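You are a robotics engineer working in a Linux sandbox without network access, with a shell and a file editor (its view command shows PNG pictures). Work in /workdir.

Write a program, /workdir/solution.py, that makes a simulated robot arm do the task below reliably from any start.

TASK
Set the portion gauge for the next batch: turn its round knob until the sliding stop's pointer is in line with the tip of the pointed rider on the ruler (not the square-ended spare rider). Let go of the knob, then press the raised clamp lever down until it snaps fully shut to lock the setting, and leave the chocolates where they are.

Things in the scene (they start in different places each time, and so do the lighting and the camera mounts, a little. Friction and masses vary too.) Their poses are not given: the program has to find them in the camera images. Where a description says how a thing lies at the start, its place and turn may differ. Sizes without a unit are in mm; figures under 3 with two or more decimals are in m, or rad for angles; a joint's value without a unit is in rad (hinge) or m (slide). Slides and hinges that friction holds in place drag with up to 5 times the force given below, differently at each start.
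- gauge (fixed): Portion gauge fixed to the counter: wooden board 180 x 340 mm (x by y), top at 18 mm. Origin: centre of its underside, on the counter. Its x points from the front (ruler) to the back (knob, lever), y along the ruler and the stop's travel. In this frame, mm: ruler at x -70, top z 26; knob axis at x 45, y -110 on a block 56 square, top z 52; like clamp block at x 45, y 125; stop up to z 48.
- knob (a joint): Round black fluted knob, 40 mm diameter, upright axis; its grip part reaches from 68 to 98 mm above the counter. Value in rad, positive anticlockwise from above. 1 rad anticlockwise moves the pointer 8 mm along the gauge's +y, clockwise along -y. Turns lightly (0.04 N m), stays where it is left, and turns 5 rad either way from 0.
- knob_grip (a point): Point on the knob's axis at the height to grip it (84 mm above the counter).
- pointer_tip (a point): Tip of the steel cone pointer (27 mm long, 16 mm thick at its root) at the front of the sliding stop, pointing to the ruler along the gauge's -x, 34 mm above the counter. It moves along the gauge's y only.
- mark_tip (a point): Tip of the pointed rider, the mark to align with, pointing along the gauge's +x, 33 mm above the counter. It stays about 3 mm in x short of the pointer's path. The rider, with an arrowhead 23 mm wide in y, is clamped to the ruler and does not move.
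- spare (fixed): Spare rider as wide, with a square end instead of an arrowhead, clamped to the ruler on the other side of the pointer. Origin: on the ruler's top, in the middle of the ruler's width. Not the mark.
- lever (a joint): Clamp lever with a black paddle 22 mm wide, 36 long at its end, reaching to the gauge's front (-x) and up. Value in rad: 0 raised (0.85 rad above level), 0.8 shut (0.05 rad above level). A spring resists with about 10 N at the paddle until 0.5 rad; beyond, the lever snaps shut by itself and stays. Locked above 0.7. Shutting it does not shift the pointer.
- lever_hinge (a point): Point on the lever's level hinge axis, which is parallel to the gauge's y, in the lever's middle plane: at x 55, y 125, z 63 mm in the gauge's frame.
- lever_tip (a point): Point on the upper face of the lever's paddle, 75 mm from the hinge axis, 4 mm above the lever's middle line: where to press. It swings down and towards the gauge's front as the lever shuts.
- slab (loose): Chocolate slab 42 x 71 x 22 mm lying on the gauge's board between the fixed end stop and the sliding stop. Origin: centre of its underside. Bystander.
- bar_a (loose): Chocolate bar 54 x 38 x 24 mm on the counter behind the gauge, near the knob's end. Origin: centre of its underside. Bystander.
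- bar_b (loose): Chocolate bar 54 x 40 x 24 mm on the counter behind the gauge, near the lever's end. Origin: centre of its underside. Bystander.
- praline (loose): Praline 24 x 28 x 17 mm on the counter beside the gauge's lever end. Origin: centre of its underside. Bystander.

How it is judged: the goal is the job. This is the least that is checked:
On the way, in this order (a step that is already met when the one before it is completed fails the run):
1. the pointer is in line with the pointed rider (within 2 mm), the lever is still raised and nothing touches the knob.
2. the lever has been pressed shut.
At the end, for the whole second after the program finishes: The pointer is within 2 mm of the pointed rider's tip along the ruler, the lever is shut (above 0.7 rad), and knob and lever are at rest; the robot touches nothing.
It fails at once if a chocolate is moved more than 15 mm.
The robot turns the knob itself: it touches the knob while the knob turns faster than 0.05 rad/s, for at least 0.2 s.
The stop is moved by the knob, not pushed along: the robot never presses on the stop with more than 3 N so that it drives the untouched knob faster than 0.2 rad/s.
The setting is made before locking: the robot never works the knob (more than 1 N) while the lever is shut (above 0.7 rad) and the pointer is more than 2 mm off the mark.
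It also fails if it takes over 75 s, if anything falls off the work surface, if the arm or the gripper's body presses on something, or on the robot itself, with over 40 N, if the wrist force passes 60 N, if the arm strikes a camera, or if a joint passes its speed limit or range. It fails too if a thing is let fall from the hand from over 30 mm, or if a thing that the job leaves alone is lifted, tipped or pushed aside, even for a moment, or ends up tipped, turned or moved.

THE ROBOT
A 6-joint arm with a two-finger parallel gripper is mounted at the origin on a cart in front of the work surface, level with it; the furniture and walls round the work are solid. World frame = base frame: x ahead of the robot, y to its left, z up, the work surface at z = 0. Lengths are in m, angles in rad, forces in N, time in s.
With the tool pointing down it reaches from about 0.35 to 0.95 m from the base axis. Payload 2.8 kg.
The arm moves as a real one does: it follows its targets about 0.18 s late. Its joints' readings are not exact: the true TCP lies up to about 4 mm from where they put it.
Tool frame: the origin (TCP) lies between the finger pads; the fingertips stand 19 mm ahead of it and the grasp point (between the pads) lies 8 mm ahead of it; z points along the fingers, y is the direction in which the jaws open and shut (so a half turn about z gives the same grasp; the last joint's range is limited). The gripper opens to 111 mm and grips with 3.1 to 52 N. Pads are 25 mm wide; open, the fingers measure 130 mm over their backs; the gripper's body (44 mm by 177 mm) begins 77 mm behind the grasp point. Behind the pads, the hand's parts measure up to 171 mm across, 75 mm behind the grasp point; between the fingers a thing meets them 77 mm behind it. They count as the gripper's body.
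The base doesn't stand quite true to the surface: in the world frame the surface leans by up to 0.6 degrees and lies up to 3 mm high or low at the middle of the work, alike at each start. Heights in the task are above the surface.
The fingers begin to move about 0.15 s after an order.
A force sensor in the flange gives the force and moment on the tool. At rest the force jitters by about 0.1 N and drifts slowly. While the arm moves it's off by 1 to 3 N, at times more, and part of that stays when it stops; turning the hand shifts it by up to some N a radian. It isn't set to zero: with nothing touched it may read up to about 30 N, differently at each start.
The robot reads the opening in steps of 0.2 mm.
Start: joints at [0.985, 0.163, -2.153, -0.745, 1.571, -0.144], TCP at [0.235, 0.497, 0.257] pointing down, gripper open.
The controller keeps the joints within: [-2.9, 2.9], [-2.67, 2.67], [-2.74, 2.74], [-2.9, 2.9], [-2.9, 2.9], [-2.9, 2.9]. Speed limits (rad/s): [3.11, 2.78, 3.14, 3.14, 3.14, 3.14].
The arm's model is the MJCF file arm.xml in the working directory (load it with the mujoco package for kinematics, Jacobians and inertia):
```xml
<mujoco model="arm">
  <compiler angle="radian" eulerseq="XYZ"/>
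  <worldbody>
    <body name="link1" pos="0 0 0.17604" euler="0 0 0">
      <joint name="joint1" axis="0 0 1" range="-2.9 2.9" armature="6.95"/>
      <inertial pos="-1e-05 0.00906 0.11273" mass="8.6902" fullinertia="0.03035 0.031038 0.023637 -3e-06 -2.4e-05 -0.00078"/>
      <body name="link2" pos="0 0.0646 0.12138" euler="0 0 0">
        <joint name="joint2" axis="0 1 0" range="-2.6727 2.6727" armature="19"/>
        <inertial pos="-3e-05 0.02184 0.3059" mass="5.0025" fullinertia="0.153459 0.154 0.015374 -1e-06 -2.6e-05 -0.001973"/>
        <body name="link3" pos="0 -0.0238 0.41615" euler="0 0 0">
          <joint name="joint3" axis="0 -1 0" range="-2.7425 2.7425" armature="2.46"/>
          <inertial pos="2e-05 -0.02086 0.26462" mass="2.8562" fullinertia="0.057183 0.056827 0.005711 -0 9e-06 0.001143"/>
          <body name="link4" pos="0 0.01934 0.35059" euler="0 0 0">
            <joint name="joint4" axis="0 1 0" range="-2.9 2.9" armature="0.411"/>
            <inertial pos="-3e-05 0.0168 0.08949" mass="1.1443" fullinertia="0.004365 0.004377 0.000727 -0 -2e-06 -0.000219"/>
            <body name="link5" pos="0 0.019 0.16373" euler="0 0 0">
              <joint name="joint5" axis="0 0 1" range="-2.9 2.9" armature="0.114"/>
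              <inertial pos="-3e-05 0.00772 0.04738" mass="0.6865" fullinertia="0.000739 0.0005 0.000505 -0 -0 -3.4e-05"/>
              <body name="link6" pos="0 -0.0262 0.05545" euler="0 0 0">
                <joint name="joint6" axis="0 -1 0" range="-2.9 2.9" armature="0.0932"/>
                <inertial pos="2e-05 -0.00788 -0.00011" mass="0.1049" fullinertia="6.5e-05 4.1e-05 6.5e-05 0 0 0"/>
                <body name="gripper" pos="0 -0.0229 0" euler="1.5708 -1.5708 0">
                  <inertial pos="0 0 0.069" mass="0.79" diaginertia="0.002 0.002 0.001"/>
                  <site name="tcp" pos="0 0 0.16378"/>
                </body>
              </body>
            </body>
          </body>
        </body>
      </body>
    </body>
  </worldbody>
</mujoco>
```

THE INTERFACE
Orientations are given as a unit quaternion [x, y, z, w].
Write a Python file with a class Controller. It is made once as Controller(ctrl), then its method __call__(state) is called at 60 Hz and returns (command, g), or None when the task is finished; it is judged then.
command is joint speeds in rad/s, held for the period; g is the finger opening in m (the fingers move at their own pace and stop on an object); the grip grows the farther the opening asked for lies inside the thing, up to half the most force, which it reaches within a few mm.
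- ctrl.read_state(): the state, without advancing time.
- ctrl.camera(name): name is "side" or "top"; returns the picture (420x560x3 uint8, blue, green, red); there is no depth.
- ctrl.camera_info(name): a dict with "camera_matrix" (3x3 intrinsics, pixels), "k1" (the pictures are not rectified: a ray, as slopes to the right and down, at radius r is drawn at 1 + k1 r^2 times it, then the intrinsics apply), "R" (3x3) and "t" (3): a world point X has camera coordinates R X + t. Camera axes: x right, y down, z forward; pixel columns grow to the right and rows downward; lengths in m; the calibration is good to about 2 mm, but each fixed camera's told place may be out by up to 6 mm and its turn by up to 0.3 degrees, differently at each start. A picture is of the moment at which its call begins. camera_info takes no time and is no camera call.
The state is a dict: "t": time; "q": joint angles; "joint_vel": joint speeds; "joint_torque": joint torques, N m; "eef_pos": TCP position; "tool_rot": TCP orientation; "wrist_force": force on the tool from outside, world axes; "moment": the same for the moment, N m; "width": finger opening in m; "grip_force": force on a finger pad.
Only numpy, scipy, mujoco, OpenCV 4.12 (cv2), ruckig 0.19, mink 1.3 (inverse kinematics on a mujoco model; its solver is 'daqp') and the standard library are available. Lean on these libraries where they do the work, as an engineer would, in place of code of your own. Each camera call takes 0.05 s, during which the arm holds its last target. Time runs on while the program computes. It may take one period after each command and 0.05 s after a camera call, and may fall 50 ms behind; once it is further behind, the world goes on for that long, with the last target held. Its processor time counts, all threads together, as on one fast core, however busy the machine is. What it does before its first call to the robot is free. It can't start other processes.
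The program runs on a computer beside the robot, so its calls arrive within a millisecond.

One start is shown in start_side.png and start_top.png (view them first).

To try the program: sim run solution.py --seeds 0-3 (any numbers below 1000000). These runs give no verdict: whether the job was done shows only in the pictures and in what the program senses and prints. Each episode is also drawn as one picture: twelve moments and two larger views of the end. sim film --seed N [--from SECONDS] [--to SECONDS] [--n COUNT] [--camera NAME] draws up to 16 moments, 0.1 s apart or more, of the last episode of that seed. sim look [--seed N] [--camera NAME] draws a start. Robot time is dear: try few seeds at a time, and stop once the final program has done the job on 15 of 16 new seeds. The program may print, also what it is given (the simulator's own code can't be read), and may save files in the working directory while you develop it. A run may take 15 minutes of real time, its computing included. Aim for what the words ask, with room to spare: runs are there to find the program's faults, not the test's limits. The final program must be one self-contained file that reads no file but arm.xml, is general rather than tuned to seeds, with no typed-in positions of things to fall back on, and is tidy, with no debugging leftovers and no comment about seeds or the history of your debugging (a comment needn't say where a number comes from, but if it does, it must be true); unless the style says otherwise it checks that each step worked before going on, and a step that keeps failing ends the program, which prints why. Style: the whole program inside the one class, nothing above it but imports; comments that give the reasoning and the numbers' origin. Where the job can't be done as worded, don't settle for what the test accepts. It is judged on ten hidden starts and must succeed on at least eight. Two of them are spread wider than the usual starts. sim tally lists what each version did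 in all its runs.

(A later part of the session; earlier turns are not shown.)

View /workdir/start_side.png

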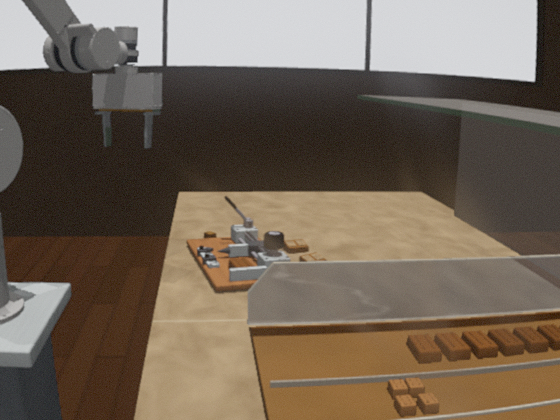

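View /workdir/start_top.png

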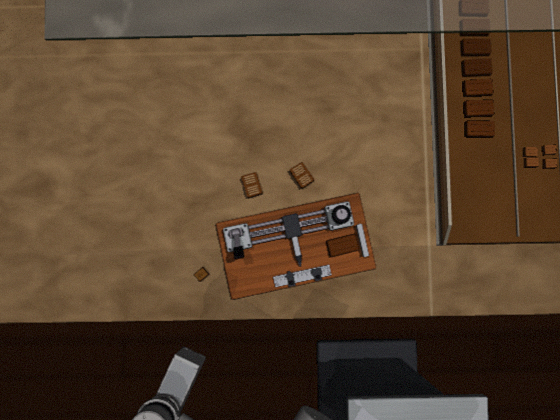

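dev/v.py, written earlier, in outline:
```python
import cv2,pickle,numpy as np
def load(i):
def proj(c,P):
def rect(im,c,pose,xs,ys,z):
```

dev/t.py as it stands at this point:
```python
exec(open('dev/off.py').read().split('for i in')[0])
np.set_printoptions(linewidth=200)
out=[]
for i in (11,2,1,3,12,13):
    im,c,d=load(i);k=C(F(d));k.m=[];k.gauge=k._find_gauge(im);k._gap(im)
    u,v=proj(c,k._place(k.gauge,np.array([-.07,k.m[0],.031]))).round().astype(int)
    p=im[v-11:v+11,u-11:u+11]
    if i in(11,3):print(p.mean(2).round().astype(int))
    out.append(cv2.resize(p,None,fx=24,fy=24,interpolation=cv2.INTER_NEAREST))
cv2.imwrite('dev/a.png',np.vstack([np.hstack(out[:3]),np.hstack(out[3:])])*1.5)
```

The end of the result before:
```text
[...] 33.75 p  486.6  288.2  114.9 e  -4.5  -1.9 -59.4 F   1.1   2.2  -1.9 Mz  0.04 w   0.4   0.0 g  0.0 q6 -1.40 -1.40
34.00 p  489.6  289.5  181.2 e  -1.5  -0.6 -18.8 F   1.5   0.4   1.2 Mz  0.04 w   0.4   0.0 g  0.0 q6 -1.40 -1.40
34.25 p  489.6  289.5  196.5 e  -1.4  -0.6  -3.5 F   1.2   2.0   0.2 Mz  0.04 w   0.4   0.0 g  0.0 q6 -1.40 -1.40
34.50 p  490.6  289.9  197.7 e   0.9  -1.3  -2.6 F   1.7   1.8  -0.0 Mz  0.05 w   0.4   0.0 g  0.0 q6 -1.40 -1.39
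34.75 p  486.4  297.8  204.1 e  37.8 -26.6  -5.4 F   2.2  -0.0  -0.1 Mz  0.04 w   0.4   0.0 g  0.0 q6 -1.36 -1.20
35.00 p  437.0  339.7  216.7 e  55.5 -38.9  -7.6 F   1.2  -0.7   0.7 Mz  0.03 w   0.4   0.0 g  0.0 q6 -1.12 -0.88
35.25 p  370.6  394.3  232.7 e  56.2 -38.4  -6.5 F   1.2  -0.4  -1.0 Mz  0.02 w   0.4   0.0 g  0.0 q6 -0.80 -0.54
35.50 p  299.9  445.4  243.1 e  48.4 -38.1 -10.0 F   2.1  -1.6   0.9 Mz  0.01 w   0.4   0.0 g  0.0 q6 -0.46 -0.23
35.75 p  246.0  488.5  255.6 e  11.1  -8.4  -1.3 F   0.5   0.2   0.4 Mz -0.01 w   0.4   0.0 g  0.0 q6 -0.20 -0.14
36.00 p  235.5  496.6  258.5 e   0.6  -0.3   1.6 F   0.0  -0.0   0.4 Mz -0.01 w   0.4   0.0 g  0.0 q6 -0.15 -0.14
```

```bash
cd /workdir; cat > dev/t.py <<'E'
exec(open('dev/off.py').read().split('for i in')[0])
out=[]
for i in (3,4,5,6,7,8,9,10,13):
    im,c,d=load(i);k=C(F(d));k.m=[];k.gauge=k._find_gauge(im);k._gap(im)
    s=d['side_info']; si=np.mean(d['side'],0).astype('f4')
    u,v=proj(s,k._place(k.gauge,np.array([-.05,0,.031]))).round().astype(int)
    out.append(cv2.resize(si[v-22:v+22,u-28:u+28],None,fx=10,fy=10,interpolation=cv2.INTER_CUBIC))
cv2.imwrite('dev/a.png',np.vstack([np.hstack(out[i:i+3]) for i in (0,3,6)])*1.4)
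E
python dev/t.py
```

View /workdir/dev/a.png

```text
[ WARN:0@9.027] global loadsave.cpp:1063 imwrite_ Unsupported depth image for selected encoder is fallbacked to CV_8U.
```

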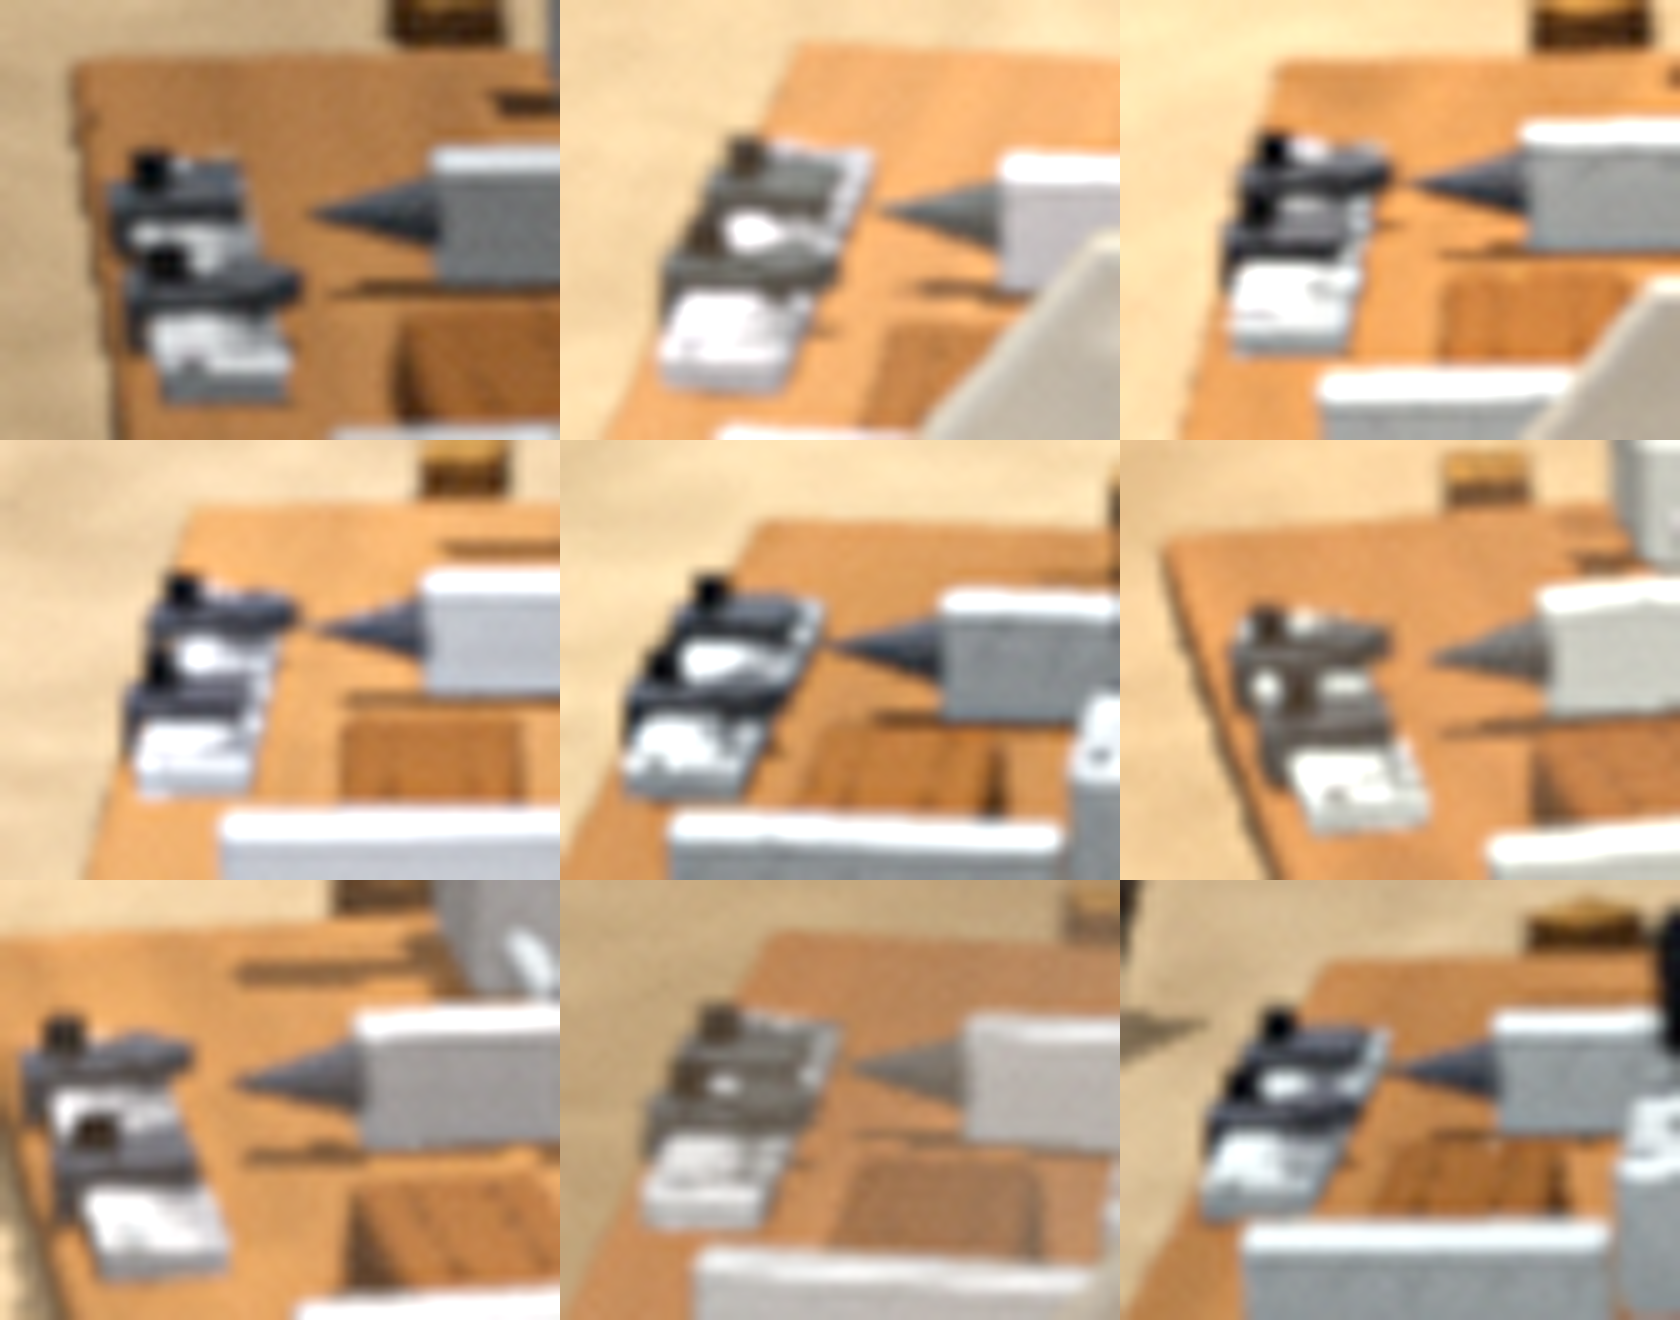

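```bash
cd /workdir; cat > dev/syn.py <<'E'
import sys; sys.path[:0]=['dev','.']
from v import *
import mujoco
from multiprocessing import Pool
def box(x,y,z,hx,hy,hz,c,e=0): return (f'<geom type="box" pos="{x} {y} {z}" size="{hx} {hy} {hz}" euler="0 0 {e}"/>',c)
def make(seed):
    r=np.random.default_rng(seed); c=load(seed%14)[1]
    pose=np.array([r.uniform(.44,.6),r.uniform(.12,.36),r.uniform(-.3,.3) if seed%3 else r.uniform(-.04,.04)])
    sg=r.choice([-1,1]); ym=sg*r.uniform(.018,.036); ys=-sg*r.uniform(.018,.036); yp=r.uniform(-.004,.004) if seed%2 else ym+r.uniform(-.002,.002)
    W=np.array([35,72,125.]);L=np.array([168,165,165.]);D=np.array([56,52,50.])*r.uniform(.9,1.3);K=np.array([14,14,15.])
    g=[box(0,0,-.01,1,1,.01,np.array([65,95,120.])),box(0,0,.009,.09,.17,.009,W),box(-.07,0,.022,.012,.065,.004,L),
       box(.045,-.11,.035,.028,.028,.017,L),box(.045,.125,.035,.028,.028,.017,L),
       box(.045,yp,.033,.025,.017,.015,D),box(0,yp,.032,.022,.007,.013,L),(f'<geom type="mesh" mesh="c" pos="-.022 {yp} .034"/>',D),
       box(-.063,ym,.0295,.008,.008,.0035,D,45),box(-.067,ys,.0295,.008,.0115,.0035,D)]
    for y in(ym,ys): g+=[box(-.0755,y,.0295,.0125,.0075,.0035,D),box(-.0855,y,.023,.0025,.0075,.004,D),(f'<geom type="cylinder" pos="-.0785 {y} .037" size=".005 .004"/>',K)]
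    for k in range(-12,13): g.append(box(-.0625 if k%2 else -.064,k*.005,.026,.003 if k%2 else .005,.0003,.0001,L*.55))
    for x in(.027,.063): g.append(box(x,0,.036,.003,.1,.003,L*.8))
    vs=' '.join(f'0 {.008*np.cos(a)} {.008*np.sin(a)}' for a in np.arange(24)*np.pi/12)+' -.027 0 0'
    m=mujoco.MjModel.from_xml_string(f'<mujoco><asset><mesh name="c" vertex="{vs}"/></asset><worldbody>{"".join(a for a,_ in g)}</worldbody></mujoco>');d=mujoco.MjData(m);mujoco.mj_forward(m,d)
    cs,sn=np.cos(pose[2]),np.sin(pose[2]);Rg=np.array([[cs,-sn,0],[sn,cs,0],[0,0,1]]);eye=Rg.T@(-c['R'].T@c['t']-[pose[0],pose[1],0])
    u0,v0=proj(c,np.r_[pose[:2],.02]).astype(int); f=r.uniform(0,1,2); Km=c['camera_matrix']
    az=r.uniform(0,7);l=np.r_[np.array([np.cos(az),np.sin(az)])*r.uniform(0,1),1];l/=np.linalg.norm(l);amb=r.uniform(.42,.7)
    im=np.zeros((420,560,3),'f4')+[65,95,120];gid=np.zeros(1,'i4')
    def ray(p,v): t=mujoco.mj_ray(m,d,p,v,None,1,-1,gid); return t,gid[0]
    for v in range(v0-68,v0+68):
      for u in range(u0-95,u0+95):
        s=(np.array([u,v])+f-Km[:2,2])/Km[0,0]; s=s/(1+c['k1']*(s@s)); dr=Rg.T@c['R'].T@np.r_[s,1]
        t,i=ray(eye,dr); p=eye+dr*t; k=1
        if i>0 and abs(p[1])<.08 and p[0]<.03:
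            n=np.array([0,0,1.])
            if i==7: n=np.array([-.3,(p[1]-yp),(p[2]-.034)]); n[1:]/=np.linalg.norm(n[1:])+1e-9; n/=np.linalg.norm(n)
            elif p[2]<m.geom_pos[i,2]+m.geom_size[i,2 if m.geom_type[i]==6 else 1]-1e-5: n=np.array([0,-np.sign(dr[1]),0])
            lit=ray(p+n*1e-4,l)[0]<0
            k=amb*(.55+.45*max(n[2],0))+(1-amb)*lit*max(n@l,0)/l[2]
        im[v,u]=g[i][1]*k
    im=cv2.warpAffine(im.astype('f4'),np.array([[1,0,f[0]],[0,1,f[1]]]),(560,420),borderMode=cv2.BORDER_REPLICATE)
    im=cv2.GaussianBlur(im,(0,0),.35)*r.uniform(.85,1.15)+r.normal(0,1.3,im.shape)
    return im.astype('f4'),c,pose,ym,yp,l,amb
if __name__=='__main__':
    S=Pool(4).map(make,range(160)); pickle.dump(S,open('data/syn.pkl','wb'))
    cv2.imwrite('dev/a.png',np.vstack([np.hstack([rect(s[0],s[1],s[2],np.arange(.03,-.1,-.0004),np.arange(.07,-.07,-.0004),.034) for s in S[i:i+4]]) for i in(0,4)])*1.4)
E
time OMP_NUM_THREADS=1 python dev/syn.py
```

View /workdir/dev/a.png

```text
[ WARN:0@18.957] global loadsave.cpp:1063 imwrite_ Unsupported depth image for selected encoder is fallbacked to CV_8U.

real	0m19.237s
user	1m7.737s
sys	0m2.602s
```

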